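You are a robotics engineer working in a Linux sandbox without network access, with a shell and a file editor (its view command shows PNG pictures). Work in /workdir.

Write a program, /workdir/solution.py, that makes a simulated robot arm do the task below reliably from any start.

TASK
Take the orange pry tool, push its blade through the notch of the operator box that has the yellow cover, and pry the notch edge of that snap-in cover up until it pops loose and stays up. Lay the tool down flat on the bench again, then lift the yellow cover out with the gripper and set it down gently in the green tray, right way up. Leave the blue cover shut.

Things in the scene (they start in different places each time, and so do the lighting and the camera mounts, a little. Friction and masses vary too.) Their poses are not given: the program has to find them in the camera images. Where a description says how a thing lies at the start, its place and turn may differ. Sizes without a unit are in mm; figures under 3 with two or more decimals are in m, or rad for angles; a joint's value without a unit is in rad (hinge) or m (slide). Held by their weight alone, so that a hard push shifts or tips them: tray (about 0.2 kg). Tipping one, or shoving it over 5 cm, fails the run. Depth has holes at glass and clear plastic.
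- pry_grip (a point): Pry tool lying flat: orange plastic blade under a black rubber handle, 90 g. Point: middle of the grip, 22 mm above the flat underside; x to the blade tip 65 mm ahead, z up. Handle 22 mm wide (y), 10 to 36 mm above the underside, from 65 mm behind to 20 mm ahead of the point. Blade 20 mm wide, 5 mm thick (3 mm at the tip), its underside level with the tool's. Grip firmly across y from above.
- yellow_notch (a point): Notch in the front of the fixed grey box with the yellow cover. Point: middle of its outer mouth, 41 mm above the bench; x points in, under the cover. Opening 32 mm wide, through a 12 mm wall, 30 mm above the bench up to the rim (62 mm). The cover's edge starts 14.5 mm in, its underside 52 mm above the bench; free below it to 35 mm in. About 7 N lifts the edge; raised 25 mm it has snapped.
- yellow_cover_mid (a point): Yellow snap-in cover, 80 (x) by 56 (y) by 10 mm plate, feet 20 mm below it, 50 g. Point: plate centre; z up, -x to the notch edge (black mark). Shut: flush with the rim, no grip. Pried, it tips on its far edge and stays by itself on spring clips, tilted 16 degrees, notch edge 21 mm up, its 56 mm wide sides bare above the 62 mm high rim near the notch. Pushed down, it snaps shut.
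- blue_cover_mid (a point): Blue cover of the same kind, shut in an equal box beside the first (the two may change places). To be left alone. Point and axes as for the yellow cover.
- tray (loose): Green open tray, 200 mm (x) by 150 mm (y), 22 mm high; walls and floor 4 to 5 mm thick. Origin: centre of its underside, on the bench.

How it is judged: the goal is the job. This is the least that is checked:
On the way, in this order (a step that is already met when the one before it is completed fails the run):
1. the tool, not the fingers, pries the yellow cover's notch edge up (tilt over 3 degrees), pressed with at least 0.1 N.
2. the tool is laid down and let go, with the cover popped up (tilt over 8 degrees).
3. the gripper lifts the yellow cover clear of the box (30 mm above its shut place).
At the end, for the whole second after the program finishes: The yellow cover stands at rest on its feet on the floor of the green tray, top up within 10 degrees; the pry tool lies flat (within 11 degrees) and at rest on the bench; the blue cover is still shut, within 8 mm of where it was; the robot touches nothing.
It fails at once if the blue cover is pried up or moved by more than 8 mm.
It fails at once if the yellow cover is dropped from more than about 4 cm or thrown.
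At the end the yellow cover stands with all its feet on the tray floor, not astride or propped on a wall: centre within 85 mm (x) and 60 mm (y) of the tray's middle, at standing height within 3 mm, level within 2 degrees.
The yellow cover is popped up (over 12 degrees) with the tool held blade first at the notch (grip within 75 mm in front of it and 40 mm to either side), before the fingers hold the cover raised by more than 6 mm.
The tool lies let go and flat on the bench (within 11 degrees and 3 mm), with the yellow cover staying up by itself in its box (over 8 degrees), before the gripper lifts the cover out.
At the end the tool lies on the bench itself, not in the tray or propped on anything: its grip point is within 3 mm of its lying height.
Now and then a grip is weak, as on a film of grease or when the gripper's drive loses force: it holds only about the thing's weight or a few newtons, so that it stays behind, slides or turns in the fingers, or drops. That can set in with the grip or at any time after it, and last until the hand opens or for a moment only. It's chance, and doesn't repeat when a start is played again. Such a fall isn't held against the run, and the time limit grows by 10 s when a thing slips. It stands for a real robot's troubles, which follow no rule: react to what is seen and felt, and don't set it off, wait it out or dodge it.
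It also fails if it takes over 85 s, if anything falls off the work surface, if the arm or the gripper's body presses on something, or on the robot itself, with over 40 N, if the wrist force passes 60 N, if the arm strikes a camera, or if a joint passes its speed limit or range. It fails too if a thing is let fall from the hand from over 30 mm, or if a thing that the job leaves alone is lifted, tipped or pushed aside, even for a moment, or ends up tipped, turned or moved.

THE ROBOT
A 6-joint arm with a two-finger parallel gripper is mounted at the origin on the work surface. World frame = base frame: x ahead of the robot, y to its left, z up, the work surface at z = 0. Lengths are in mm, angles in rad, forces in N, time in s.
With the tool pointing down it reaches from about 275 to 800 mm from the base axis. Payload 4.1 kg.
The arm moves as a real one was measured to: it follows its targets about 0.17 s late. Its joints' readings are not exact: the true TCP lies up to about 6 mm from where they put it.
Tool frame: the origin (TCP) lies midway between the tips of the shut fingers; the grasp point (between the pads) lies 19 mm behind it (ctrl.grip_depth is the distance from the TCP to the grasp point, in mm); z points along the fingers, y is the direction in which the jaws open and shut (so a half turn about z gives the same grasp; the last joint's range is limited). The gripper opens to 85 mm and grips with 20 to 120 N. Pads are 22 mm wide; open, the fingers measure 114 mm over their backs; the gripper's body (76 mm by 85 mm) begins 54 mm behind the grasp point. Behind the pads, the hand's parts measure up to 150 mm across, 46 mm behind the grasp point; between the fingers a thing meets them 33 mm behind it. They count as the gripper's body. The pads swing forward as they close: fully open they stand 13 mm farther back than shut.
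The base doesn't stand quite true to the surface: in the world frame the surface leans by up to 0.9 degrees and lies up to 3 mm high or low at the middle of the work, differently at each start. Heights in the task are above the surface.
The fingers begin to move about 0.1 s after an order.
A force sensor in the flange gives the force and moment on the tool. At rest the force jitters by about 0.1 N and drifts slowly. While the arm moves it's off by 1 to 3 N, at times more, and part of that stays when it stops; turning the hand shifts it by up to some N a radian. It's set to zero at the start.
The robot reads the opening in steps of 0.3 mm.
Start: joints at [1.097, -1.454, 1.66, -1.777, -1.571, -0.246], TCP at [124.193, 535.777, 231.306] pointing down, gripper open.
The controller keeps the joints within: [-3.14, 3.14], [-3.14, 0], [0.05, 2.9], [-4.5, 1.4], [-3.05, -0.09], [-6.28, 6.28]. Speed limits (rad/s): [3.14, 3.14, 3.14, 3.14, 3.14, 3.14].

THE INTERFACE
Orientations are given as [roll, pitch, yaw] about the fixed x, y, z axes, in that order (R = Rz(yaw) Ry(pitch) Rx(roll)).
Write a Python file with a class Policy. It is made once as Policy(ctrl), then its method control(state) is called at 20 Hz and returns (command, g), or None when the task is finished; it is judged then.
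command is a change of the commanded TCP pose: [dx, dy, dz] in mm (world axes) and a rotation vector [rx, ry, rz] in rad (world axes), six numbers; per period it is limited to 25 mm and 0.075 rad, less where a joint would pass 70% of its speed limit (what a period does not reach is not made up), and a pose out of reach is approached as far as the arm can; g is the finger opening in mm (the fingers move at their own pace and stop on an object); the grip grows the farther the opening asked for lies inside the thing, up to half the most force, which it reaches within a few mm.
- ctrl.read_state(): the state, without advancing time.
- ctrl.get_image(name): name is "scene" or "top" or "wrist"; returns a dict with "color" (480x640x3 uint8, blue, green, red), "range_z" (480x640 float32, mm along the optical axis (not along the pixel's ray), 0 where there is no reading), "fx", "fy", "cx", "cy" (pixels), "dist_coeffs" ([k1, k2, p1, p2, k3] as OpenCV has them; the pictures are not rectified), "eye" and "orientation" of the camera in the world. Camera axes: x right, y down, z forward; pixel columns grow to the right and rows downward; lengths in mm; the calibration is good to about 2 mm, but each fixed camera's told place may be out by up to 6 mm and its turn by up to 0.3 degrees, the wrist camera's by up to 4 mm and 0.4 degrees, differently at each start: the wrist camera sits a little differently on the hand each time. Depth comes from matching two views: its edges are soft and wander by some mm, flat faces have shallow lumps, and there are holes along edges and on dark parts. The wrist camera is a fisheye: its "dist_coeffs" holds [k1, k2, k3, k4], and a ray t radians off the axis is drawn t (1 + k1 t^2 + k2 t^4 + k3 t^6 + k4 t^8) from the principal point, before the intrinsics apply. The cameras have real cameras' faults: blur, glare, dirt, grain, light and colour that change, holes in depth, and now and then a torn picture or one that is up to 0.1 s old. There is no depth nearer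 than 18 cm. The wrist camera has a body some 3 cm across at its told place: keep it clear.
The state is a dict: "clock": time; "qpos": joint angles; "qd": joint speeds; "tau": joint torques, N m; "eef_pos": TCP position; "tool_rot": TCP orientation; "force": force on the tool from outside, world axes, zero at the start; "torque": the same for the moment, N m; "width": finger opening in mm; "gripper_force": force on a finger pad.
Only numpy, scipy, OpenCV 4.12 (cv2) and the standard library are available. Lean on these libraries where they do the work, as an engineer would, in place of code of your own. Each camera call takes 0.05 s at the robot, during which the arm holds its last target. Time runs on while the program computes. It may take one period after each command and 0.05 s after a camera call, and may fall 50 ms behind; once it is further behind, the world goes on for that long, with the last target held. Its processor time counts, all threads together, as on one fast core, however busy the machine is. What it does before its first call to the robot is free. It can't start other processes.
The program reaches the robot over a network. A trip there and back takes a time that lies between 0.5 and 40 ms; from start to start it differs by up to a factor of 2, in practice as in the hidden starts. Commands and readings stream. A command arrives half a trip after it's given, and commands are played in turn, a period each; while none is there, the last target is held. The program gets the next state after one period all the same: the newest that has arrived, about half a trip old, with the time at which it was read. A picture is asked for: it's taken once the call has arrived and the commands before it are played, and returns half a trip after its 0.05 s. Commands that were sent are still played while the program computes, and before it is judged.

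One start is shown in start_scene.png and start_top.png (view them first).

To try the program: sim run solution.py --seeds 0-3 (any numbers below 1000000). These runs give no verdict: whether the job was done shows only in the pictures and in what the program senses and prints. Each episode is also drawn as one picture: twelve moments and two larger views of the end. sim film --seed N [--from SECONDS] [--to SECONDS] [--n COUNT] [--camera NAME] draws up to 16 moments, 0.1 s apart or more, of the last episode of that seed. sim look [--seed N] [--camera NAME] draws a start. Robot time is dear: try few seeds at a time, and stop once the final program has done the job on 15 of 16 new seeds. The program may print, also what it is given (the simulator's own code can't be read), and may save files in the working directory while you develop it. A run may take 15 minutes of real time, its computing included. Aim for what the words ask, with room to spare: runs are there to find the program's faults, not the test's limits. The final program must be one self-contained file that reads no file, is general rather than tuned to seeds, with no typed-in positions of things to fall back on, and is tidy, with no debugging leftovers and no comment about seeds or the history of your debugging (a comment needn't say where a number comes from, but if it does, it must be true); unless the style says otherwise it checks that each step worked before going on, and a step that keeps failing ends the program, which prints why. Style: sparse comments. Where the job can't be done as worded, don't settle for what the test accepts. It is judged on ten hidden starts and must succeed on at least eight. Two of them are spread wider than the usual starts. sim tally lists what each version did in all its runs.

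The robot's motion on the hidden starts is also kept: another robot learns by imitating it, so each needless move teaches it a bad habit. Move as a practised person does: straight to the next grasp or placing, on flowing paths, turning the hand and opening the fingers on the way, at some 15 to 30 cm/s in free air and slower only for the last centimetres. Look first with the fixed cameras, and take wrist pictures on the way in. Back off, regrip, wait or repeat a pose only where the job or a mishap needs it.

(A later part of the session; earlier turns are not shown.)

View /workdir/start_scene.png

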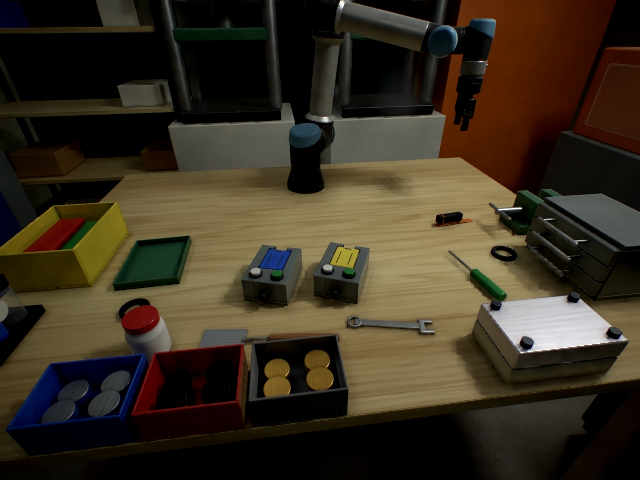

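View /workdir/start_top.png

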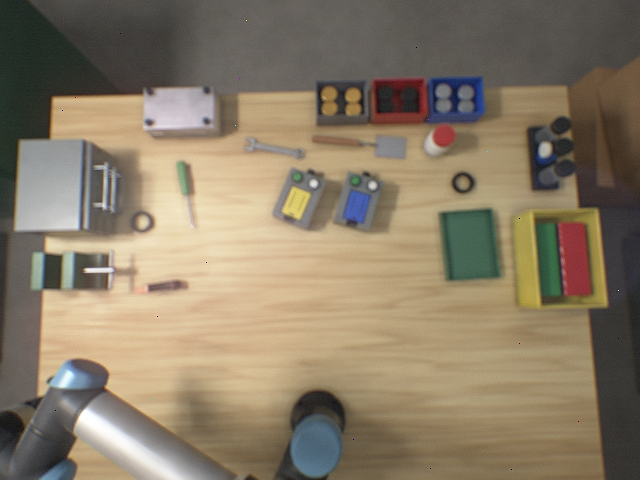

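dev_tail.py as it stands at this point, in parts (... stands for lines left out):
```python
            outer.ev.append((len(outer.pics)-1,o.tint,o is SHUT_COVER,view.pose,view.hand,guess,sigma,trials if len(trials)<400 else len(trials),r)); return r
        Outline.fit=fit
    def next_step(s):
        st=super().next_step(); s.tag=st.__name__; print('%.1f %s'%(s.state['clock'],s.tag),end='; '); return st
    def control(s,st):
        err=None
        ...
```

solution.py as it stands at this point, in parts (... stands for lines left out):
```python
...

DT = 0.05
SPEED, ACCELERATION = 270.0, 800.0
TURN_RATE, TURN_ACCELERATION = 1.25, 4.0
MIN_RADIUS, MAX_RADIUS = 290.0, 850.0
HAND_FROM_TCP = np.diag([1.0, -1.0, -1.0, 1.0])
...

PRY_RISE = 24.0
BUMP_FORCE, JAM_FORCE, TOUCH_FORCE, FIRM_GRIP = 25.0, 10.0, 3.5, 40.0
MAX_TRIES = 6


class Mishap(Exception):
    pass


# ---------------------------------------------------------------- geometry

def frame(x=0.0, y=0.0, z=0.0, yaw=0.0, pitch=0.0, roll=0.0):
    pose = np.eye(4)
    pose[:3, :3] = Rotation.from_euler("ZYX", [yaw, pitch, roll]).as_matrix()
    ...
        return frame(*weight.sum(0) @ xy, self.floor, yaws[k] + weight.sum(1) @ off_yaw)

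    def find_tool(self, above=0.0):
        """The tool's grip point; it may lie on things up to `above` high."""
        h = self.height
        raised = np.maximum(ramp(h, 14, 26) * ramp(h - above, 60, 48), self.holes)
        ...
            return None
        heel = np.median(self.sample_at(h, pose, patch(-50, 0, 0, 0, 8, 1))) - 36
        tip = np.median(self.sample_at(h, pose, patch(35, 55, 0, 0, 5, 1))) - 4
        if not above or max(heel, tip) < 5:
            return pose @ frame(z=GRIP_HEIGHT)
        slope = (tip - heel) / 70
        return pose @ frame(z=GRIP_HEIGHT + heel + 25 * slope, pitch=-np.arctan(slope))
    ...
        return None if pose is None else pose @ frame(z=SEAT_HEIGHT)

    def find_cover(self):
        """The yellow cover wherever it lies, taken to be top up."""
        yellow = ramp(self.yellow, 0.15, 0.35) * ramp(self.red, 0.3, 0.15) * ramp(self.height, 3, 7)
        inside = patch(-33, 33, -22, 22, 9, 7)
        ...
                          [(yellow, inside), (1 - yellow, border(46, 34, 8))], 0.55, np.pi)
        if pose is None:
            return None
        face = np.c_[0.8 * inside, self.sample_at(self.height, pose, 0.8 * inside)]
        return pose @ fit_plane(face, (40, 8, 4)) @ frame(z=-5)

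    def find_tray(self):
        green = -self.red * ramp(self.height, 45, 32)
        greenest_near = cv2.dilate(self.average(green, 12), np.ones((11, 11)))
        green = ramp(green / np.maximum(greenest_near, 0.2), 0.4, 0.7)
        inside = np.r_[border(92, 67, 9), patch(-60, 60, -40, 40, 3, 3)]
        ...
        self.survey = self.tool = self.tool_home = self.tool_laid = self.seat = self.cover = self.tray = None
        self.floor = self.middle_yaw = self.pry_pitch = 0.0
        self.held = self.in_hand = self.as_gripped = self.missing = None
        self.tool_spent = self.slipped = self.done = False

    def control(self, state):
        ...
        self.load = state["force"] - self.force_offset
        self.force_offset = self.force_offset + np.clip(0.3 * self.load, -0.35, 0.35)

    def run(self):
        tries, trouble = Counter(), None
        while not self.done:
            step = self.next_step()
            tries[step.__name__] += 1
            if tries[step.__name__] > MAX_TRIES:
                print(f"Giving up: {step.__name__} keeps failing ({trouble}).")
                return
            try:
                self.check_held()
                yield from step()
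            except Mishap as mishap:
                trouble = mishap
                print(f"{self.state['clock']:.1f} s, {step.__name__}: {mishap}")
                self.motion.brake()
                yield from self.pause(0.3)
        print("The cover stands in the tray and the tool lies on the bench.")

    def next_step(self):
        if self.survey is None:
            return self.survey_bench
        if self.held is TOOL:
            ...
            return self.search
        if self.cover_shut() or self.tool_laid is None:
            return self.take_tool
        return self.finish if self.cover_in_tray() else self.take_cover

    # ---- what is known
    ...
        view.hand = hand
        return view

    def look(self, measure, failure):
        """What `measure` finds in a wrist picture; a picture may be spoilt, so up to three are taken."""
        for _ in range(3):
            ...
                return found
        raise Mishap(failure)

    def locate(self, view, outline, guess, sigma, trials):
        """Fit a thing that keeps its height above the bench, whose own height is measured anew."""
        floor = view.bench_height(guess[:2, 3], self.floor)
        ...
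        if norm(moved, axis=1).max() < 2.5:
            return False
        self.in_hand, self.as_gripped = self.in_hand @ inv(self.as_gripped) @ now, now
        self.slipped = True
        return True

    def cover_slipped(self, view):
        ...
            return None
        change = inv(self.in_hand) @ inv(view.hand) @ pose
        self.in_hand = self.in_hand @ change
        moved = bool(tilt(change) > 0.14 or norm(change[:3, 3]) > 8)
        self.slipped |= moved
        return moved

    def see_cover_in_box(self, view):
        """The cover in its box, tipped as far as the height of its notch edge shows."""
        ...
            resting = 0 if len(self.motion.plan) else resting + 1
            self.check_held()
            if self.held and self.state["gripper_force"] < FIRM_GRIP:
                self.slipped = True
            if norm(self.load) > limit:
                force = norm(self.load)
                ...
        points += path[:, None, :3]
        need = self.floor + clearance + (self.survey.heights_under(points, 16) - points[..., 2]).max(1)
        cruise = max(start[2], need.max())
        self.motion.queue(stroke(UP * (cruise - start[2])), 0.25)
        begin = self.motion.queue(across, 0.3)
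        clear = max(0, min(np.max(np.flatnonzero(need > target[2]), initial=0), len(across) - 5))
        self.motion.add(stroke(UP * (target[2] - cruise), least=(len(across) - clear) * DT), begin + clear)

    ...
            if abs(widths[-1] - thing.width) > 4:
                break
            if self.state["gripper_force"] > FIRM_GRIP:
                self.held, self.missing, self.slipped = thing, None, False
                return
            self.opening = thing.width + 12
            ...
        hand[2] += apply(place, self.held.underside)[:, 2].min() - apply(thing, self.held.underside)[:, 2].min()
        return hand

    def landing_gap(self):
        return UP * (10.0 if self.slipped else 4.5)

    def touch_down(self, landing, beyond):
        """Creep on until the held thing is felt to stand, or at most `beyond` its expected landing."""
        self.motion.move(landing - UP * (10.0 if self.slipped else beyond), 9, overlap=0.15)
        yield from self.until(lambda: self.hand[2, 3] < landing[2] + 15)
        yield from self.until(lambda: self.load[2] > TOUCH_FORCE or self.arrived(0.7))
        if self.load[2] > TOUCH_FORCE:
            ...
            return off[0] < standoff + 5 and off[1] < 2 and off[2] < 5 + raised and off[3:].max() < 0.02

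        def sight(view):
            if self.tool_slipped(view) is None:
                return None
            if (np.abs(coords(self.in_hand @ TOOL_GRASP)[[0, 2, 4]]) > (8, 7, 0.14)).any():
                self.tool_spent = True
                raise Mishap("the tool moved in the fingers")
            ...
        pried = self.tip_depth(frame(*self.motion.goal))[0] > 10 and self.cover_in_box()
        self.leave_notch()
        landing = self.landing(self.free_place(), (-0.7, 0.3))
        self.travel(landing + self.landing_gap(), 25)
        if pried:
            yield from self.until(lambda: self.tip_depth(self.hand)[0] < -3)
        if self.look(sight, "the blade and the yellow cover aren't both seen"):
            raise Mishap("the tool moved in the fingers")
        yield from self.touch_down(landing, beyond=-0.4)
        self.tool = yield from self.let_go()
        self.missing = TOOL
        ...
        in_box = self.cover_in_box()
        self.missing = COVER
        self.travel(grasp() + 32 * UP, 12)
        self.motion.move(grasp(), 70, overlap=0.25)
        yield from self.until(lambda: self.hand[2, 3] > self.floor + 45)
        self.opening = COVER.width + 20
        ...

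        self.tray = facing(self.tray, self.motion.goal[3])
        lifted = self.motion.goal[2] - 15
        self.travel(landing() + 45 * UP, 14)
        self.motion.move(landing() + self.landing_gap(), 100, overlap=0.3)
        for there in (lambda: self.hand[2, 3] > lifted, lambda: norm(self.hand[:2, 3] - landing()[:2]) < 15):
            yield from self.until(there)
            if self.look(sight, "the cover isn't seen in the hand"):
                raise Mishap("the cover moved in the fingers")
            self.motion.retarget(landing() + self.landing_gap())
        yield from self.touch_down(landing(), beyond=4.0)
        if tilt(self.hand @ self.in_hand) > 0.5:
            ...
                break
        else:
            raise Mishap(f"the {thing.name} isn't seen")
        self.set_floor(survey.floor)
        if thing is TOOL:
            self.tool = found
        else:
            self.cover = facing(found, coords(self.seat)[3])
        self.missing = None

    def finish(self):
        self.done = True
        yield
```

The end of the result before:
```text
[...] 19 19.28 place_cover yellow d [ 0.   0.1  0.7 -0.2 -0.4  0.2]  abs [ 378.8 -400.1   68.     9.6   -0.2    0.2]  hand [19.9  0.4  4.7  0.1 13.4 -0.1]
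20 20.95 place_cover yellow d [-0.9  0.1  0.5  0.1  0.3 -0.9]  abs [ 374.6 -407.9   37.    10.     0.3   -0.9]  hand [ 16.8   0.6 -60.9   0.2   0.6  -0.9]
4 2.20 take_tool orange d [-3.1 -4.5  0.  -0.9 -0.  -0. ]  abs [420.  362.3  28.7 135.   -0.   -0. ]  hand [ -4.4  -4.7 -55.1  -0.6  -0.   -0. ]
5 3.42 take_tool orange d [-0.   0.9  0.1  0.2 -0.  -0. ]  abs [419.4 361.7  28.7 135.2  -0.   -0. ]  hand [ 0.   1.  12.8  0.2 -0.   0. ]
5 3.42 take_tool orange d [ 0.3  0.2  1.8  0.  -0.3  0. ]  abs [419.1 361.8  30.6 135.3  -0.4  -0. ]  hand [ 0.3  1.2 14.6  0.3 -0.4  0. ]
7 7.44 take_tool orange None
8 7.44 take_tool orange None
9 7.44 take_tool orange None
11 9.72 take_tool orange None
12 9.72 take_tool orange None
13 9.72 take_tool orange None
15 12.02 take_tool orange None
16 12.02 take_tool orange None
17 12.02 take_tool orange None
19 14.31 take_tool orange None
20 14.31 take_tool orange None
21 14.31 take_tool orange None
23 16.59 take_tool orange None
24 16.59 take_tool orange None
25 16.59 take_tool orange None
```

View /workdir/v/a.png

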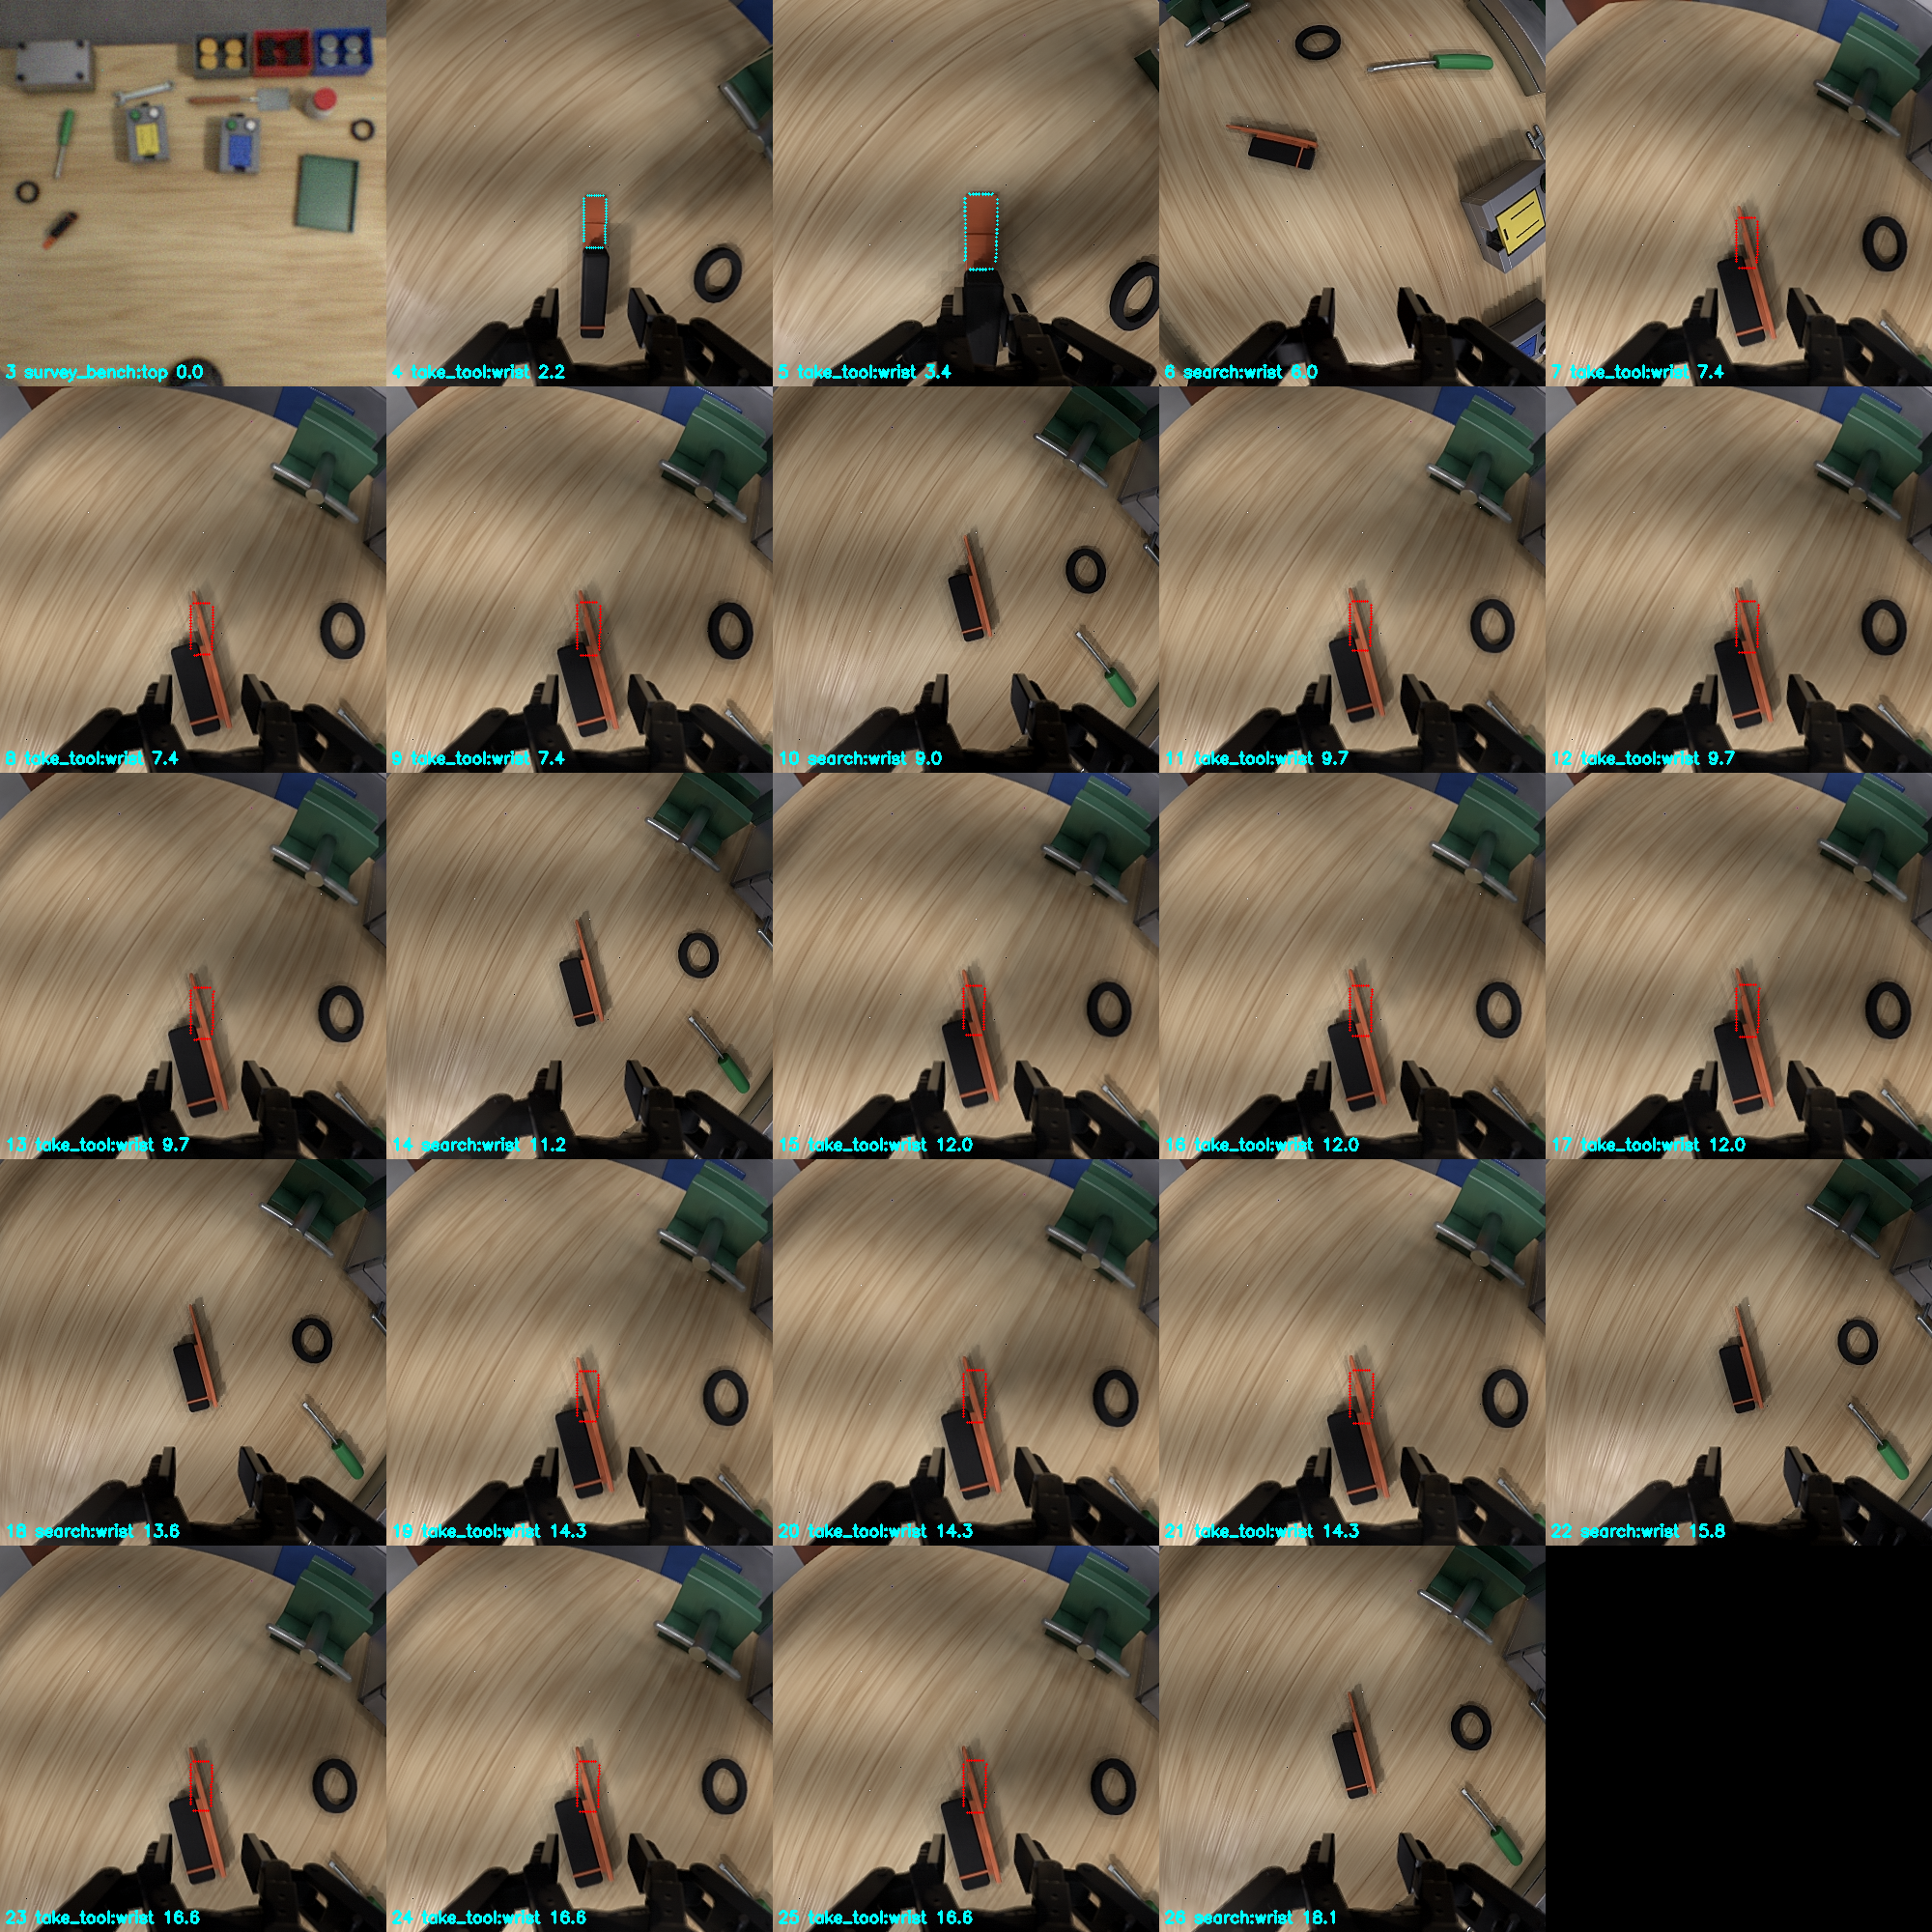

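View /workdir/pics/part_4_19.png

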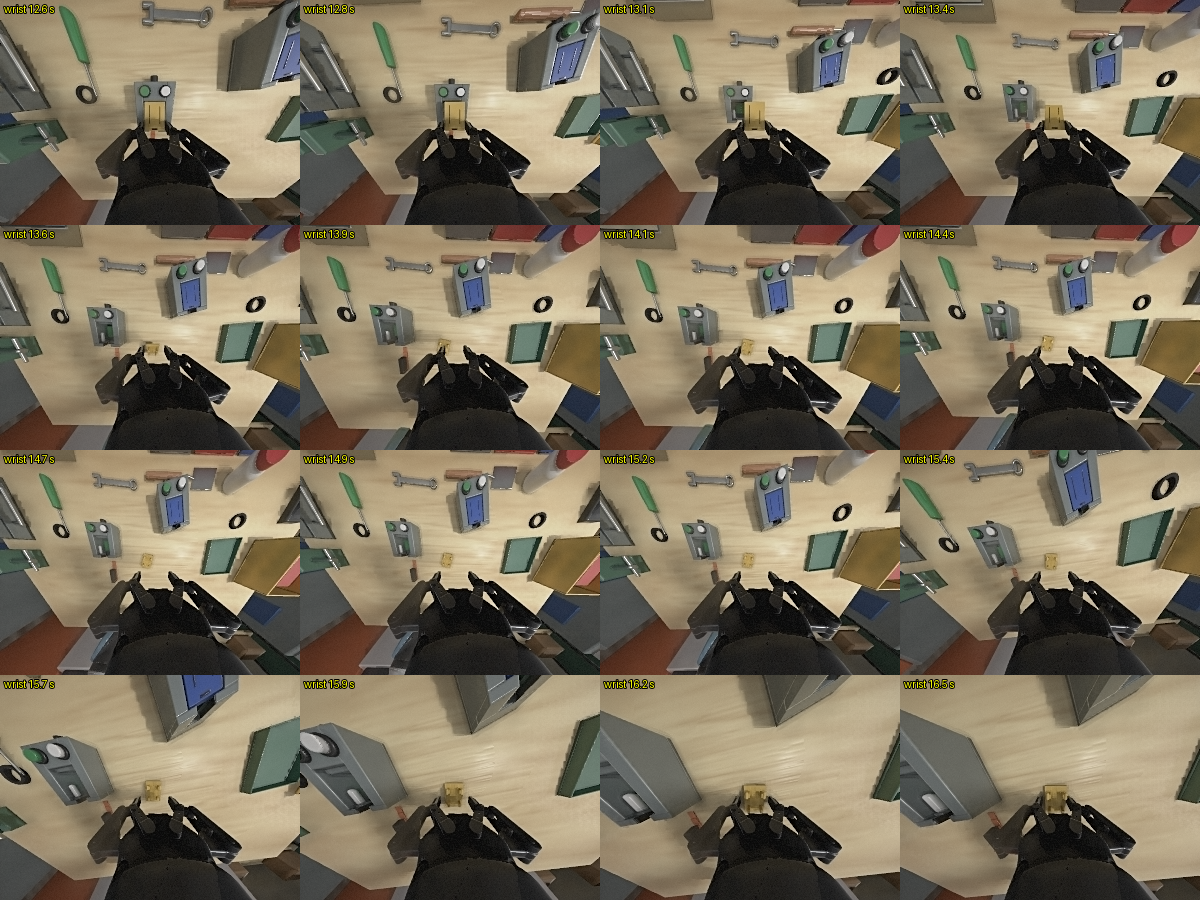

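```bash
cd /workdir; python3 - <<'E'
s=open('solution.py').read()
def rep(a,b,n=1):
    global s
    assert s.count(a)==n,(a,s.count(a)); s=s.replace(a,b)
def block(a,b,new):
    global s
    i=s.index(a); j=s.index(b,i) if b else len(s); s=s[:i]+new+s[j:]
rep("TURN_RATE, TURN_ACCELERATION = 1.25","TURN_RATE, TURN_ACCELERATION = 1.2")
rep("MAX_TRIES = 6","GAP_SURE, GAP_SLIPPED, GAP_BLIND = 4.5, 10.0, 35.0\nMAX_TRIES = 6")
rep('''class Mishap(Exception):
    pass
''','''class Mishap(Exception):
    """A step went wrong; the job goes on from the state it left."""


class Stuck(Exception):
    """The job can't go on."""
''')
block("    def run(self):","    def next_step",'''    def run(self):
        tries, trouble = Counter(), None
        try:
            for step in iter(self.next_step, None):
                tries[step.__name__] += 1
                if tries[step.__name__] > MAX_TRIES:
                    raise Stuck(f"{step.__name__} keeps failing; last trouble: {trouble}")
                try:
                    self.check_held()
                    yield from step()
                except Mishap as mishap:
                    trouble = mishap
                    print(f"{self.state['clock']:.1f} s, {step.__name__}: {mishap}")
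                    self.motion.brake()
                    yield from self.pause(0.3)
            print("The cover stands in the tray and the tool lies on the bench.")
        except Stuck as why:
            print(f"Stopping: {why}")

''')
rep("return self.finish if self.cover_in_tray() else self.take_cover","return None if self.cover_in_tray() else self.take_cover")
block("\n    def finish(self):",None,"")
rep("self.tool_spent = self.slipped = self.done = False","self.tool_spent, self.gap = False, GAP_SURE")
rep('''        self.slipped = True
        return True''','''        return True''')
rep('''        moved = bool(tilt(change) > 0.14 or norm(change[:3, 3]) > 8)
        self.slipped |= moved
        return moved
''','''        return bool(tilt(change) > 0.14 or norm(change[:3, 3]) > 8)
''')
rep('''                self.slipped = True
''','''                self.gap = max(self.gap, GAP_SLIPPED)
''')
rep("self.held, self.missing, self.slipped = thing, None, False","self.held, self.missing, self.gap = thing, None, GAP_SURE")
rep('''    def landing_gap(self):
        return UP * (10.0 if self.slipped else 4.5)

''','')
s=s.replace("self.landing_gap()","self.gap * UP")
rep("UP * (10.0 if self.slipped else beyond)","UP * (beyond if self.gap == GAP_SURE else GAP_SLIPPED)")
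rep("self.hand[2, 3] < landing[2] + 15","self.hand[2, 3] < landing[2] + self.gap + 10")
block("    def look(self","    def locate(",'''    def look(self, measure, failure=None):
        """What `measure` finds in a wrist picture; a picture may be spoilt, so up to three are taken."""
        for _ in range(3):
            found = measure(self.wrist_view())
            if found is not None:
                return found
        if failure:
            raise Mishap(failure)

    def watch_held(self, slipped):
        """Look at the held thing; if it has moved or isn't seen, plan anew with more care."""
        moved = self.look(slipped)
        if moved or (moved is None and self.gap < GAP_BLIND):
            self.gap = GAP_SLIPPED if moved else GAP_BLIND
            raise Mishap(f"the {self.held.name} " + ("moved in the fingers" if moved else "isn't seen in the hand"))

''')
rep('''        if self.look(sight, "the blade and the yellow cover aren't both seen"):
            raise Mishap("the tool moved in the fingers")
''','''        self.watch_held(sight)
''')
rep('''            if self.look(sight, "the cover isn't seen in the hand"):
                raise Mishap("the cover moved in the fingers")
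''','''            self.watch_held(sight)
''')
rep('''            if self.tool_slipped(view) is None:
                return None
''','''            slipped = self.tool_slipped(view)
            if slipped is None:
                return None
            if slipped:
                self.gap = GAP_SLIPPED
''')
rep('''        self.motion.queue(stroke(UP * (cruise - start[2])), 0.25)
        begin = self.motion.queue(across, 0.3)
''','''        climb = stroke(UP * (cruise - start[2]))
        self.motion.queue(climb, 0.25)
        begin = self.motion.queue(across, min(0.3, 0.45 * DT * len(climb)) if len(climb) else 0.2)
''')
rep("self.travel(landing() + 45 * UP, 14)","self.travel(landing() + (self.gap + 35) * UP, 14)")
rep('''        if not above or max(heel, tip) < 5:
''','''        if above and heel < -10:
            return pose @ frame(z=TOOL.width / 2, roll=np.pi / 2)
        if not above or max(heel, tip) < 5:
''')
rep('''"""The tool's grip point; it may lie on things up to `above` high."""''','''"""The tool's grip point; with `above`, it may have fallen over or onto things up to that high."""''')
block("        face = np.c_[0.8","    def find_tray",'''        face = np.c_[0.8 * inside, self.sample_at(self.height, pose, 0.8 * inside)]
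        plate = fit_plane(face, (40, 8, 4)) @ frame(z=-5)
        feet_up = plate[2, 3] < 18 or np.percentile(apply(inv(plate), face)[:, 2], 92) > 12
        return pose @ plate @ frame(roll=np.pi * feet_up)

''')
rep('"""The yellow cover wherever it lies, taken to be top up."""','"""The yellow cover wherever it lies, on its feet or on its top."""')
rep('''        self.set_floor(survey.floor)
''','''        if tilt(found) > 0.8:
            raise Stuck(f"the {thing.name} fell over, and this program can't turn it upright")
        self.set_floor(survey.floor)
''')
rep("self.motion.move(grasp(), 70, overlap=0.25)","self.motion.move(grasp(), 70 if in_box else 35, overlap=0.25)")
open('solution.py','w').write(s)
E
sed -i 's/st=super().next_step(); s.tag=st.__name__;/st=super().next_step(); s.tag=st.__name__ if st else "end";/' dev_tail.py
sed -n '/^class Policy/,$p' solution.py; awk 'length>120' solution.py
```

```text
class Policy:
    def __init__(self, ctrl):
        self.ctrl = ctrl
        self.job = self.run()
        self.bench, self.mount, self.mount_error = np.eye(4), None, np.eye(4)
        self.motion = self.state = self.hand = None
        self.velocity, self.force_offset, self.load = np.zeros(3), np.zeros(3), np.zeros(3)
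        self.opening = 85.0
        self.survey = self.tool = self.tool_home = self.tool_laid = self.seat = self.cover = self.tray = None
        self.floor = self.middle_yaw = self.pry_pitch = 0.0
        self.held = self.in_hand = self.as_gripped = self.missing = None
        self.tool_spent, self.gap = False, GAP_SURE

    def control(self, state):
        self.sense(state)
        try:
            next(self.job)
        except StopIteration:
            return None
        before = self.bench @ frame(*self.motion.sent)
        self.motion.advance()
        after = self.bench @ frame(*self.motion.sent)
        turn = Rotation.from_matrix(after[:3, :3] @ before[:3, :3].T).as_rotvec()
        return np.r_[after[:3, 3] - before[:3, 3], turn], self.opening

    def sense(self, state):
        hand = inv(self.bench) @ told_frame(state["eef_pos"], state["tool_rot"]) @ HAND_FROM_TCP
        if self.state is not None and state["clock"] > self.state["clock"]:
            self.velocity = (hand[:3, 3] - self.hand[:3, 3]) / (state["clock"] - self.state["clock"])
        self.state, self.hand = state, hand
        # The sensor's offset wanders slowly as the arm moves; contacts build up much faster.
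        self.load = state["force"] - self.force_offset
        self.force_offset = self.force_offset + np.clip(0.3 * self.load, -0.35, 0.35)

    def run(self):
        tries, trouble = Counter(), None
        try:
            for step in iter(self.next_step, None):
                tries[step.__name__] += 1
                if tries[step.__name__] > MAX_TRIES:
                    raise Stuck(f"{step.__name__} keeps failing; last trouble: {trouble}")
                try:
                    self.check_held()
                    yield from step()
                except Mishap as mishap:
                    trouble = mishap
                    print(f"{self.state['clock']:.1f} s, {step.__name__}: {mishap}")
                    self.motion.brake()
                    yield from self.pause(0.3)
            print("The cover stands in the tray and the tool lies on the bench.")
        except Stuck as why:
            print(f"Stopping: {why}")

    def next_step(self):
        if self.survey is None:
            return self.survey_bench
        if self.held is TOOL:
            return self.lay_tool if self.tool_spent or not self.cover_shut() else self.pry
        if self.held is COVER:
            return self.place_cover
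        if self.missing:
            return self.search
        if self.cover_shut() or self.tool_laid is None:
            return self.take_tool
        return None if self.cover_in_tray() else self.take_cover

    # ---- what is known

    def cover_in_box(self):
        return (np.abs(coords(inv(self.seat) @ self.cover)[:4]) < (12, 7, 20, 0.15)).all()

    def cover_shut(self):
        return self.cover_in_box() and tilt(self.cover) < 0.6 * POPPED_TILT

    def cover_in_tray(self):
        standing = inv(self.tray @ frame(z=TRAY_FLOOR + STANDING_HEIGHT)) @ self.cover
        return (np.abs(standing[:3, 3]) < (60, 40, 5)).all() and tilt(standing) < 0.13

    def tool_flat(self):
        return tilt(self.tool) < 0.1 and self.tool[2, 3] < self.floor + GRIP_HEIGHT + 5

    def tip_depth(self, hand):
        """How far past the notch's mouth the held blade reaches, and how far to the side of it."""
        x, y, _ = apply(inv(self.seat) @ hand @ self.in_hand, BLADE_TIP)
        return x - MOUTH_X, y

    # ---- looking

    def top_view(self):
        """The median of three pictures, which sheds grain and a torn frame."""
        images = [self.ctrl.get_image("top") for _ in range(3)]
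        image = dict(images[0])
        for key in ("color", "range_z"):
            a, b, c = (each[key] for each in images)
            image[key] = np.maximum(np.minimum(a, b), np.minimum(np.maximum(a, b), c))
        return View(image, inv(self.bench) @ told_frame(image["eye"], image["orientation"]))

    def wrist_view(self):
        image = self.ctrl.get_image("wrist")
        told = inv(self.bench) @ told_frame(image["eye"], image["orientation"])
        if self.mount is None:
            self.mount = inv(self.hand) @ told
        hand = told @ inv(self.mount)
        view = View(image, hand @ self.mount_error @ self.mount, fisheye=True)
        view.hand = hand
        return view

    def look(self, measure, failure=None):
        """What `measure` finds in a wrist picture; a picture may be spoilt, so up to three are taken."""
        for _ in range(3):
            found = measure(self.wrist_view())
            if found is not None:
                return found
        if failure:
            raise Mishap(failure)

    def watch_held(self, slipped):
        """Look at the held thing; if it has moved or isn't seen, plan anew with more care."""
        moved = self.look(slipped)
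        if moved or (moved is None and self.gap < GAP_BLIND):
            self.gap = GAP_SLIPPED if moved else GAP_BLIND
            raise Mishap(f"the {self.held.name} " + ("moved in the fingers" if moved else "isn't seen in the hand"))

    def locate(self, view, outline, guess, sigma, trials):
        """Fit a thing that keeps its height above the bench, whose own height is measured anew."""
        floor = view.bench_height(guess[:2, 3], self.floor)
        pose = outline.fit(view, frame(z=floor - self.floor) @ guess, sigma, trials)
        if pose is not None:
            self.set_floor(floor)
        return pose

    def set_floor(self, floor):
        rise = frame(z=floor - self.floor)
        self.tool, self.seat, self.cover, self.tray = (rise @ p for p in (self.tool, self.seat, self.cover, self.tray))
        self.floor = floor

    def register(self, expected, found):
        """Shift what the fixed camera told by the error that the wrist camera found in it."""
        error = found[:2, 3] - expected[:2, 3]
        shift = frame(*error)
        self.survey.origin = self.survey.origin + error
        self.seat, self.cover, self.tray = shift @ self.seat, shift @ self.cover, shift @ self.tray

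    def fit_held_tool(self, view, start):
        pose = TOOL.outline.fit(view, view.hand @ start, (1, 1, 5, 0.02, 0.25, 0.01), IN_THE_HAND)
        return None if pose is None else inv(view.hand) @ pose

    def tool_slipped(self, view):
        """Whether the tool has moved in the fingers since it was last seen; None if it isn't seen."""
        now = self.fit_held_tool(view, self.in_hand)
        if now is None:
            return None
        moved = TOOL.outline.pixels(view, view.hand @ now) - TOOL.outline.pixels(view, view.hand @ self.as_gripped)
        if norm(moved, axis=1).max() < 2.5:
            return False
        self.in_hand, self.as_gripped = self.in_hand @ inv(self.as_gripped) @ now, now
        return True

    def cover_slipped(self, view):
        """Measure the cover in the fingers; whether it has turned or slid, or None if it isn't seen."""
        pose = COVER.outline.fit(view, view.hand @ self.in_hand, (12, 3, 12, 0.03, 0.4, 0.02), self.swings())
        if pose is None:
            return None
        change = inv(self.in_hand) @ inv(view.hand) @ pose
        self.in_hand = self.in_hand @ change
        return bool(tilt(change) > 0.14 or norm(change[:3, 3]) > 8)

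    def see_cover_in_box(self, view):
        """The cover in its box, tipped as far as the height of its notch edge shows."""
        pose = COVER.outline.fit(view, self.seat @ tipped(POPPED_TILT), (10, 2, 6, 0.02, 0.2, 0.02), OPEN_OR_SHUT)
        if pose is None:
            return None
        rise = apply(inv(self.seat) @ pose, [-40, 0, 0])[2]
        return self.seat @ tipped(np.arcsin(np.clip(rise / 76, 0, 0.4)))

    def swings(self):
        """Offsets of the held cover for sliding in the fingers and turning about them."""
        pivot = apply(inv(self.in_hand), [0, 0, 8])
        trials = SWUNG_DOWN.copy()
        trials[:, :3] += pivot - Rotation.from_euler("y", trials[:, 4:5]).apply(pivot)
        return trials

    # ---- moving

    def until(self, condition, limit=BUMP_FORCE):
        """Follow the plan until `condition` holds or the arm has come to rest, feeling for trouble."""
        resting = 0
        while resting < 12 and not condition():
            yield
            resting = 0 if len(self.motion.plan) else resting + 1
            self.check_held()
            if self.held and self.state["gripper_force"] < FIRM_GRIP:
                self.gap = max(self.gap, GAP_SLIPPED)
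            if norm(self.load) > limit:
                force = norm(self.load)
                self.motion.jump(coords(frame(*4 * self.load / force) @ self.hand))
                yield from self.pause(0.5)
                raise Mishap(f"bumped into something with {force:.0f} N")

    def check_held(self):
        if self.held and self.state["width"] < self.held.width - 5:
            self.missing, self.held = self.held, None
            self.opening = self.missing.width + 20
            if self.velocity[2] < -10:
                self.motion.jump(coords(self.hand) + 10 * UP)
            raise Mishap(f"the {self.missing.name} slipped out of the fingers")

    def pause(self, seconds):
        for _ in range(round(seconds / DT)):
            yield

    def arrived(self, within):
        return len(self.motion.plan) < 4 and norm(self.hand[:3, 3] - self.motion.goal[:3]) < within

    def over(self, target):
        """Whether the hand is above `target` and no longer moving sideways."""
        return norm(self.hand[:2, 3] - target[:2]) < 4 and norm(self.velocity[:2]) < 30

    def body(self, opening):
        return hand_body(opening) if self.held is None else np.r_[
            hand_body(self.held.width), apply(self.in_hand, self.held.underside)]

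    def travel(self, target, clearance):
        """Queue a move to `target` that passes over the things on the way with `clearance` to spare."""
        start = self.motion.goal
        change = self.motion.towards(target)
        if norm(change[:2]) < 15 and abs(change[3]) < 0.2:
            self.motion.queue(stroke(change), 0.25)
            return
        if abs(change[3]) > 0.5:
            change[3] = self.middle_yaw + wrap(target[3] - self.middle_yaw) - start[3]
        across = stroke(change * (1 - UP))
        path = start * (1 - UP) + across.cumsum(0)
        points = self.body(self.opening) @ Rotation.from_euler("ZYX", path[:, 3:]).as_matrix().transpose(0, 2, 1)
        points += path[:, None, :3]
        need = self.floor + clearance + (self.survey.heights_under(points, 16) - points[..., 2]).max(1)
        cruise = max(start[2], need.max())
        climb = stroke(UP * (cruise - start[2]))
        self.motion.queue(climb, 0.25)
        begin = self.motion.queue(across, min(0.3, 0.45 * DT * len(climb)) if len(climb) else 0.2)
        clear = max(0, min(np.max(np.flatnonzero(need > target[2]), initial=0), len(across) - 5))
        self.motion.add(stroke(UP * (target[2] - cruise), least=(len(across) - clear) * DT), begin + clear)

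    def spare_room(self, points, slack):
        """How far `points` stay above the things on the bench, per row."""
        heights = self.survey.heights_under(points, slack)
        return np.where(heights > 0, points[..., 2] - self.floor - heights, np.inf).min(-1)

    def grip(self, thing):
        for _ in range(3):
            self.opening = thing.width - 9
            widths = [np.inf] * 2
            while len(widths) < 8 or (widths[-3] - widths[-1] > 0.5 and len(widths) < 30):
                yield
                widths.append(self.state["width"])
            if abs(widths[-1] - thing.width) > 4:
                break
            if self.state["gripper_force"] > FIRM_GRIP:
                self.held, self.missing, self.gap = thing, None, GAP_SURE
                return
            self.opening = thing.width + 12
            yield from self.pause(0.35)
        self.opening = thing.width + 20
        yield from self.pause(0.3)
        raise Mishap(f"no firm grip on the {thing.name} (opening {widths[-1]:.0f} mm)")

    def landing(self, place, pitch_range):
        """The hand pose at which the held thing, as level as the hand can make it, touches down at `place`."""
        hand = coords(place @ inv(self.in_hand))
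        hand[4], hand[5] = np.clip(hand[4], *pitch_range), np.clip(hand[5], -0.3, 0.3)
        thing = frame(*hand) @ self.in_hand
        hand[:2] += place[:2, 3] - thing[:2, 3]
        hand[2] += apply(place, self.held.underside)[:, 2].min() - apply(thing, self.held.underside)[:, 2].min()
        return hand

    def touch_down(self, landing, beyond):
        """Creep on until the held thing is felt to stand, or at most `beyond` its expected landing."""
        self.motion.move(landing - UP * (beyond if self.gap == GAP_SURE else GAP_SLIPPED), 9, overlap=0.15)
        yield from self.until(lambda: self.hand[2, 3] < landing[2] + self.gap + 10)
        yield from self.until(lambda: self.load[2] > TOUCH_FORCE or self.arrived(0.7))
        if self.load[2] > TOUCH_FORCE:
            self.motion.jump(coords(self.hand) + 0.8 * UP)

    def lay_back(self):
        """Draw back and down, so that a cover hanging from the fingers turns onto its feet."""
        cover = self.hand @ self.in_hand
        back = -45 * (1 - np.cos(tilt(cover))) - 10
        self.motion.queue(stroke(np.r_[back * frame(yaw=coords(self.hand)[3])[:3, 0], 0, 0, 0], 40), 0)
        self.motion.queue(stroke(UP * (self.floor + TRAY_FLOOR + 18 - self.hand[2, 3]), 25), 0.6)
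        yield from self.until(lambda: norm(self.load) > 8 or self.arrived(0.5))
        self.motion.jump(coords(self.hand))

    def let_go(self):
        thing, self.held = self.held, None
        self.opening = thing.width + 16
        for _ in range(20):
            yield
            if self.state["width"] > thing.width + 9:
                break
        return self.hand @ self.in_hand

    # ---- steps

    def survey_bench(self):
        self.wrist_view()
        view = self.top_view()
        if self.motion is None:
            points = view.cloud(6)
            low = (np.abs(points[:, 2]) < 30) & (norm(points[:, :2], axis=1) < MAX_RADIUS)
            self.bench = fit_plane(points[low], (15, 8, 5, 5))
            view.pose, self.hand = inv(self.bench) @ view.pose, inv(self.bench) @ self.hand
            self.motion = Motion(coords(self.hand))
        survey = Survey(view, 1)
        self.tool, self.seat, self.tray = survey.find_tool(), survey.find_seat(), survey.find_tray()
        if self.tool is None:
            self.tool = Survey(self.wrist_view(), 1).find_tool()
        for name, pose in (("tool", self.tool), ("yellow box", self.seat), ("tray", self.tray)):
            if pose is None:
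                raise Mishap(f"the {name} isn't seen")
        self.survey, self.cover, self.floor = survey, self.seat, survey.floor
        self.middle_yaw = (self.motion.sent[3] + coords(self.seat)[3]) / 2
        box = self.seat @ frame(x=20)
        survey.mark(self.tray, 100, 75, 22)
        survey.mark(self.tool @ frame(x=-5), 82, 26, 0)
        survey.mark(box, 86, 62, 0)
        self.pry_pitch = self.choose_pry_pitch()
        survey.mark(box, 75, 54, 80)
        yield

    def blade_at(self, pitch, back=0.0):
        """The tool with its tip under the cover's edge, nose down by `pitch`, drawn `back` along its length."""
        steepness = ramp(pitch, 0, 0.4)
        tip = frame(MOUTH_X + 25 - 1.5 * steepness, 0, 39.5 - 4 * steepness - SEAT_HEIGHT, pitch=pitch)
        return self.seat @ tip @ frame(-BLADE_REACH - back, 0, GRIP_HEIGHT)

    def choose_pry_pitch(self):
        """Level if the way to the notch is free, else just steep enough for the handle to clear what is in it."""
        body = np.r_[TOOL.underside, apply(TOOL_GRASP, hand_body(TOOL.width))]
        pitches = np.radians(np.arange(0, 46, 5))
        room = np.array([self.spare_room(np.concatenate([apply(self.blade_at(pitch, back), body)
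                                                         for back in range(0, 81, 10)]), 8) for pitch in pitches])
        return pitches[np.argmax(np.minimum(room, 10))]

    def take_tool(self):
        def grasp():
            hand = coords(self.tool @ TOOL_GRASP)
            hand[4:] = np.clip(hand[4], -0.5, 0.25), 0
            return hand

        def sight(view):
            pose = TOOL.outline.fit(view, view.hand @ self.in_hand, (5, 4, 0.3, 0.03, 0.005, 0.005), CLOSE_BY)
            free = None if pose is None else self.fit_held_tool(view, inv(view.hand) @ pose)
            return None if free is None else (inv(view.hand) @ pose, free)

        self.missing = TOOL
        if self.tool_laid is not None:
            self.survey.mark(self.tool_laid, 72, 18, 0)
            self.tool_laid = None
        if norm(self.motion.towards(grasp())[:3]) > 15:
            cramped = self.spare_room(apply(frame(*grasp()), hand_body(46)), 8) < 3
            self.opening = 37.0 if cramped else 46.0
            self.travel(grasp() + 110 * UP, 30)
            self.motion.move(grasp() + 50 * UP, 125, overlap=0.3)
            yield from self.until(lambda: self.over(grasp()))
            sigma = (15, 15, 0.5, 0.2, 0.005, 0.005) if self.tool_flat() else (15, 15, 2, 0.2, 0.03, 0.01)
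            found = self.look(lambda view: self.locate(view, TOOL.outline, self.tool, sigma, NEARBY),
                              "the tool isn't where it was expected")
            if self.tool_home is None:
                self.register(self.tool, found)
                self.tool_home = coords(found)
            self.tool = found
            self.motion.retarget(grasp() + 50 * UP)
        self.motion.move(grasp(), 110, overlap=0.2)
        yield from self.until(lambda: self.arrived(2.5))
        yield from self.grip(TOOL)

        self.in_hand, self.as_gripped, self.tool_spent = inv(self.hand) @ self.tool, inv(self.hand) @ self.tool, True
        self.in_hand, self.as_gripped = self.look(sight, "the blade isn't seen in the hand")
        # The fingers centre the tool, so any offset seen across them is the wrist camera's own.
        centring = frame(y=-self.in_hand[1, 3])
        self.mount_error, self.in_hand, self.as_gripped = (
            centring @ pose for pose in (self.mount_error, self.in_hand, self.as_gripped))
        self.tool_spent = not self.tool_flat()

    def leave_notch(self):
        hand = frame(*self.motion.goal)
        depth, aside = self.tip_depth(hand)
        if -25 < depth < 45 and abs(aside) < 40:
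            back = (depth + 32) * (self.seat @ frame(pitch=self.pry_pitch))[:3, 0]
            self.motion.queue(stroke(np.r_[-back, 0, 0, 0], 130), 0.05)

    def pry(self):
        def hand_at(back):
            return coords(self.blade_at(self.pry_pitch, back) @ inv(self.in_hand))

        def lined_up():
            off = np.abs(coords(inv(self.blade_at(self.pry_pitch)) @ self.hand @ self.in_hand))
            return off[0] < standoff + 5 and off[1] < 2 and off[2] < 5 + raised and off[3:].max() < 0.02

        def sight(view):
            slipped = self.tool_slipped(view)
            if slipped is None:
                return None
            if slipped:
                self.gap = GAP_SLIPPED
            if (np.abs(coords(self.in_hand @ TOOL_GRASP)[[0, 2, 4]]) > (8, 7, 0.14)).any():
                self.tool_spent = True
                raise Mishap("the tool moved in the fingers")
            seat = self.locate(view, SHUT_COVER, self.seat, (15, 15, 0.5, 0.2, 0.005, 0.005), NEARBY)
            cover = self.see_cover_in_box(view) if seat is None else None
            if cover is not None and tilt(cover) > 0.6 * POPPED_TILT:
                self.cover = cover
                raise Mishap("the cover is up already")
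            return seat

        self.leave_notch()
        standoff = np.clip(norm(hand_at(0)[:2]) - MIN_RADIUS, 50, 73)
        raised = 12 * np.sin(self.pry_pitch)
        self.travel(hand_at(standoff) + raised * UP, 30)
        self.motion.move(hand_at(0) + raised * UP, 35 if self.pry_pitch else 52, overlap=0.3)
        yield from self.until(lined_up)
        seat = self.look(sight, "the blade and the yellow cover aren't both seen")
        self.register(self.seat, seat)
        self.seat = self.cover = seat
        self.motion.retarget(hand_at(0))
        yield from self.until(lambda: len(self.motion.plan) < 3, JAM_FORCE)

        # A level blade bears on the cover with its tip, a steep one with its back against the cover's edge.
        self.tool_spent = True
        x, _, z = apply(inv(self.seat) @ self.blade_at(self.pry_pitch), BLADE_TIP)
        overhang = (x - MOUTH_X - RAISED_EDGE_DEPTH) * np.tan(max(self.pry_pitch, POPPED_TILT))
        lift = COVER_UNDERSIDE + PRY_RISE - TIP_THICKNESS / np.cos(self.pry_pitch) - overhang - SEAT_HEIGHT - z
        self.motion.move(hand_at(0) + lift * UP, 42, overlap=0.1)
        yield from self.until(lambda: len(self.motion.plan) < 2)

    def free_place(self):
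        """The place nearest to the held tool where it can lie on the bare bench."""
        x, y, _, yaw = coords(frame(*self.motion.goal) @ self.in_hand)[:4]
        spots = patch(-200, 200, -200, 200, 21, 21)
        spots = spots[np.argsort(norm(spots, axis=1))] + (x, y)
        body = apply(frame(z=GRIP_HEIGHT, yaw=yaw), np.r_[TOOL.underside, apply(TOOL_GRASP, hand_body(46))])
        free = self.spare_room(level(spots, self.floor)[:, None] + body, 16) > 10
        free &= norm(spots, axis=1) > MIN_RADIUS
        x, y, yaw = (*spots[free.argmax()], yaw) if free.any() else self.tool_home[[0, 1, 3]]
        return frame(x, y, self.floor + GRIP_HEIGHT, yaw)

    def lay_tool(self):
        def sight(view):
            if pried:
                cover = self.see_cover_in_box(view)
                if cover is None:
                    return None
                self.cover = cover
            return self.tool_slipped(view)

        pried = self.tip_depth(frame(*self.motion.goal))[0] > 10 and self.cover_in_box()
        self.leave_notch()
        landing = self.landing(self.free_place(), (-0.7, 0.3))
        self.travel(landing + self.gap * UP, 25)
        if pried:
            yield from self.until(lambda: self.tip_depth(self.hand)[0] < -3)
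        self.watch_held(sight)
        yield from self.touch_down(landing, beyond=-0.4)
        self.tool = yield from self.let_go()
        self.missing = TOOL
        lying = frame(*self.tool[:2, 3], self.floor + GRIP_HEIGHT, coords(self.tool)[3])
        self.tool = self.look(lambda view: TOOL.outline.fit(view, lying, (10, 5, 1, 0.1, 0.02, 0.01), CLOSE_BY),
                              "the tool doesn't lie where it was put")
        self.missing, self.tool_laid = None, self.tool
        self.survey.mark(self.tool, 65, 11, 36)
        if pried and self.cover_shut():
            raise Mishap("the cover didn't stay up")

    def take_cover(self):
        def grasp():
            if in_box:
                # Fingertips just above the rim; at this opening they stand 4 mm behind the TCP.
                return coords(frame(*apply(self.cover, [-20, 0, 0])[:2], self.floor + 63.5, coords(self.cover)[3]))
            return coords(self.cover @ frame(z=-14))

        in_box = self.cover_in_box()
        self.missing = COVER
        self.travel(grasp() + 32 * UP, 12)
        self.motion.move(grasp(), 70 if in_box else 35, overlap=0.25)
        yield from self.until(lambda: self.hand[2, 3] > self.floor + 45)
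        self.opening = COVER.width + 20
        yield from self.until(lambda: self.over(grasp()))
        self.cover = self.look(lambda view: COVER.outline.fit(view, self.cover, (8, 8, 1, 0.1, 0.02, 0.01), CLOSE_BY),
                               "the cover isn't where it was expected")
        self.motion.retarget(grasp())
        yield from self.until(lambda: self.arrived(2))
        yield from self.grip(COVER)
        self.in_hand = inv(self.hand) @ self.cover
        self.motion.move(self.motion.goal + (45 if in_box else 30) * UP, 150)

    def place_cover(self):
        def landing():
            return self.landing(self.tray @ frame(z=TRAY_FLOOR + STANDING_HEIGHT), (-0.7, 0.3))

        def sight(view):
            self.set_floor(view.bench_height(view.hand[:2, 3], self.floor))
            return self.cover_slipped(view)

        self.tray = facing(self.tray, self.motion.goal[3])
        lifted = self.motion.goal[2] - 15
        self.travel(landing() + (self.gap + 35) * UP, 14)
        self.motion.move(landing() + self.gap * UP, 100, overlap=0.3)
        for there in (lambda: self.hand[2, 3] > lifted, lambda: norm(self.hand[:2, 3] - landing()[:2]) < 15):
            yield from self.until(there)
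            self.watch_held(sight)
            self.motion.retarget(landing() + self.gap * UP)
        yield from self.touch_down(landing(), beyond=4.0)
        if tilt(self.hand @ self.in_hand) > 0.5:
            yield from self.lay_back()
        self.cover = yield from self.let_go()
        self.missing = COVER
        self.motion.move(np.r_[self.motion.goal[:4] + 70 * UP[:4], 0, 0])
        yield from self.until(lambda: self.arrived(2))
        standing = frame(*self.cover[:2, 3], self.floor + TRAY_FLOOR + STANDING_HEIGHT, coords(self.cover)[3])
        self.cover = self.look(lambda view: COVER.outline.fit(view, standing, (10, 10, 4, 0.2, 0.05, 0.05), NEARBY),
                               "the cover doesn't stand where it was put")
        self.missing = None if self.cover_in_tray() else COVER

    def search(self):
        """Rise to where the wrist camera sees depth, and find the thing that went missing."""
        thing = self.missing
        last = self.hand[:2, 3]
        spot = coords(frame(*last, self.floor + 170, self.motion.goal[3]) @ frame(x=-40))
        spot[:2] *= max(1, MIN_RADIUS / norm(spot[:2]))
        self.opening = thing.width + 20
        self.motion.move(self.motion.goal + UP * max(0, self.floor + 100 - self.motion.goal[2]), overlap=0.1)
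        self.motion.move(spot, overlap=0.25)
        yield from self.until(lambda: self.arrived(1))
        for view, step in ((self.wrist_view, 2), (self.top_view, 1)):
            survey = Survey(view(), step, last, 300)
            found = survey.find_tool(above=70) if thing is TOOL else survey.find_cover()
            if found is not None:
                break
        else:
            raise Mishap(f"the {thing.name} isn't seen")
        if tilt(found) > 0.8:
            raise Stuck(f"the {thing.name} fell over, and this program can't turn it upright")
        self.set_floor(survey.floor)
        if thing is TOOL:
            self.tool = found
        else:
            self.cover = facing(found, coords(self.seat)[3])
        self.missing = None
        clutter = (np.abs(self.red) > 0.2) | (np.abs(self.yellow) > 0.25) | (self.shade < self.average(self.shade, 50) - 0.4)
```

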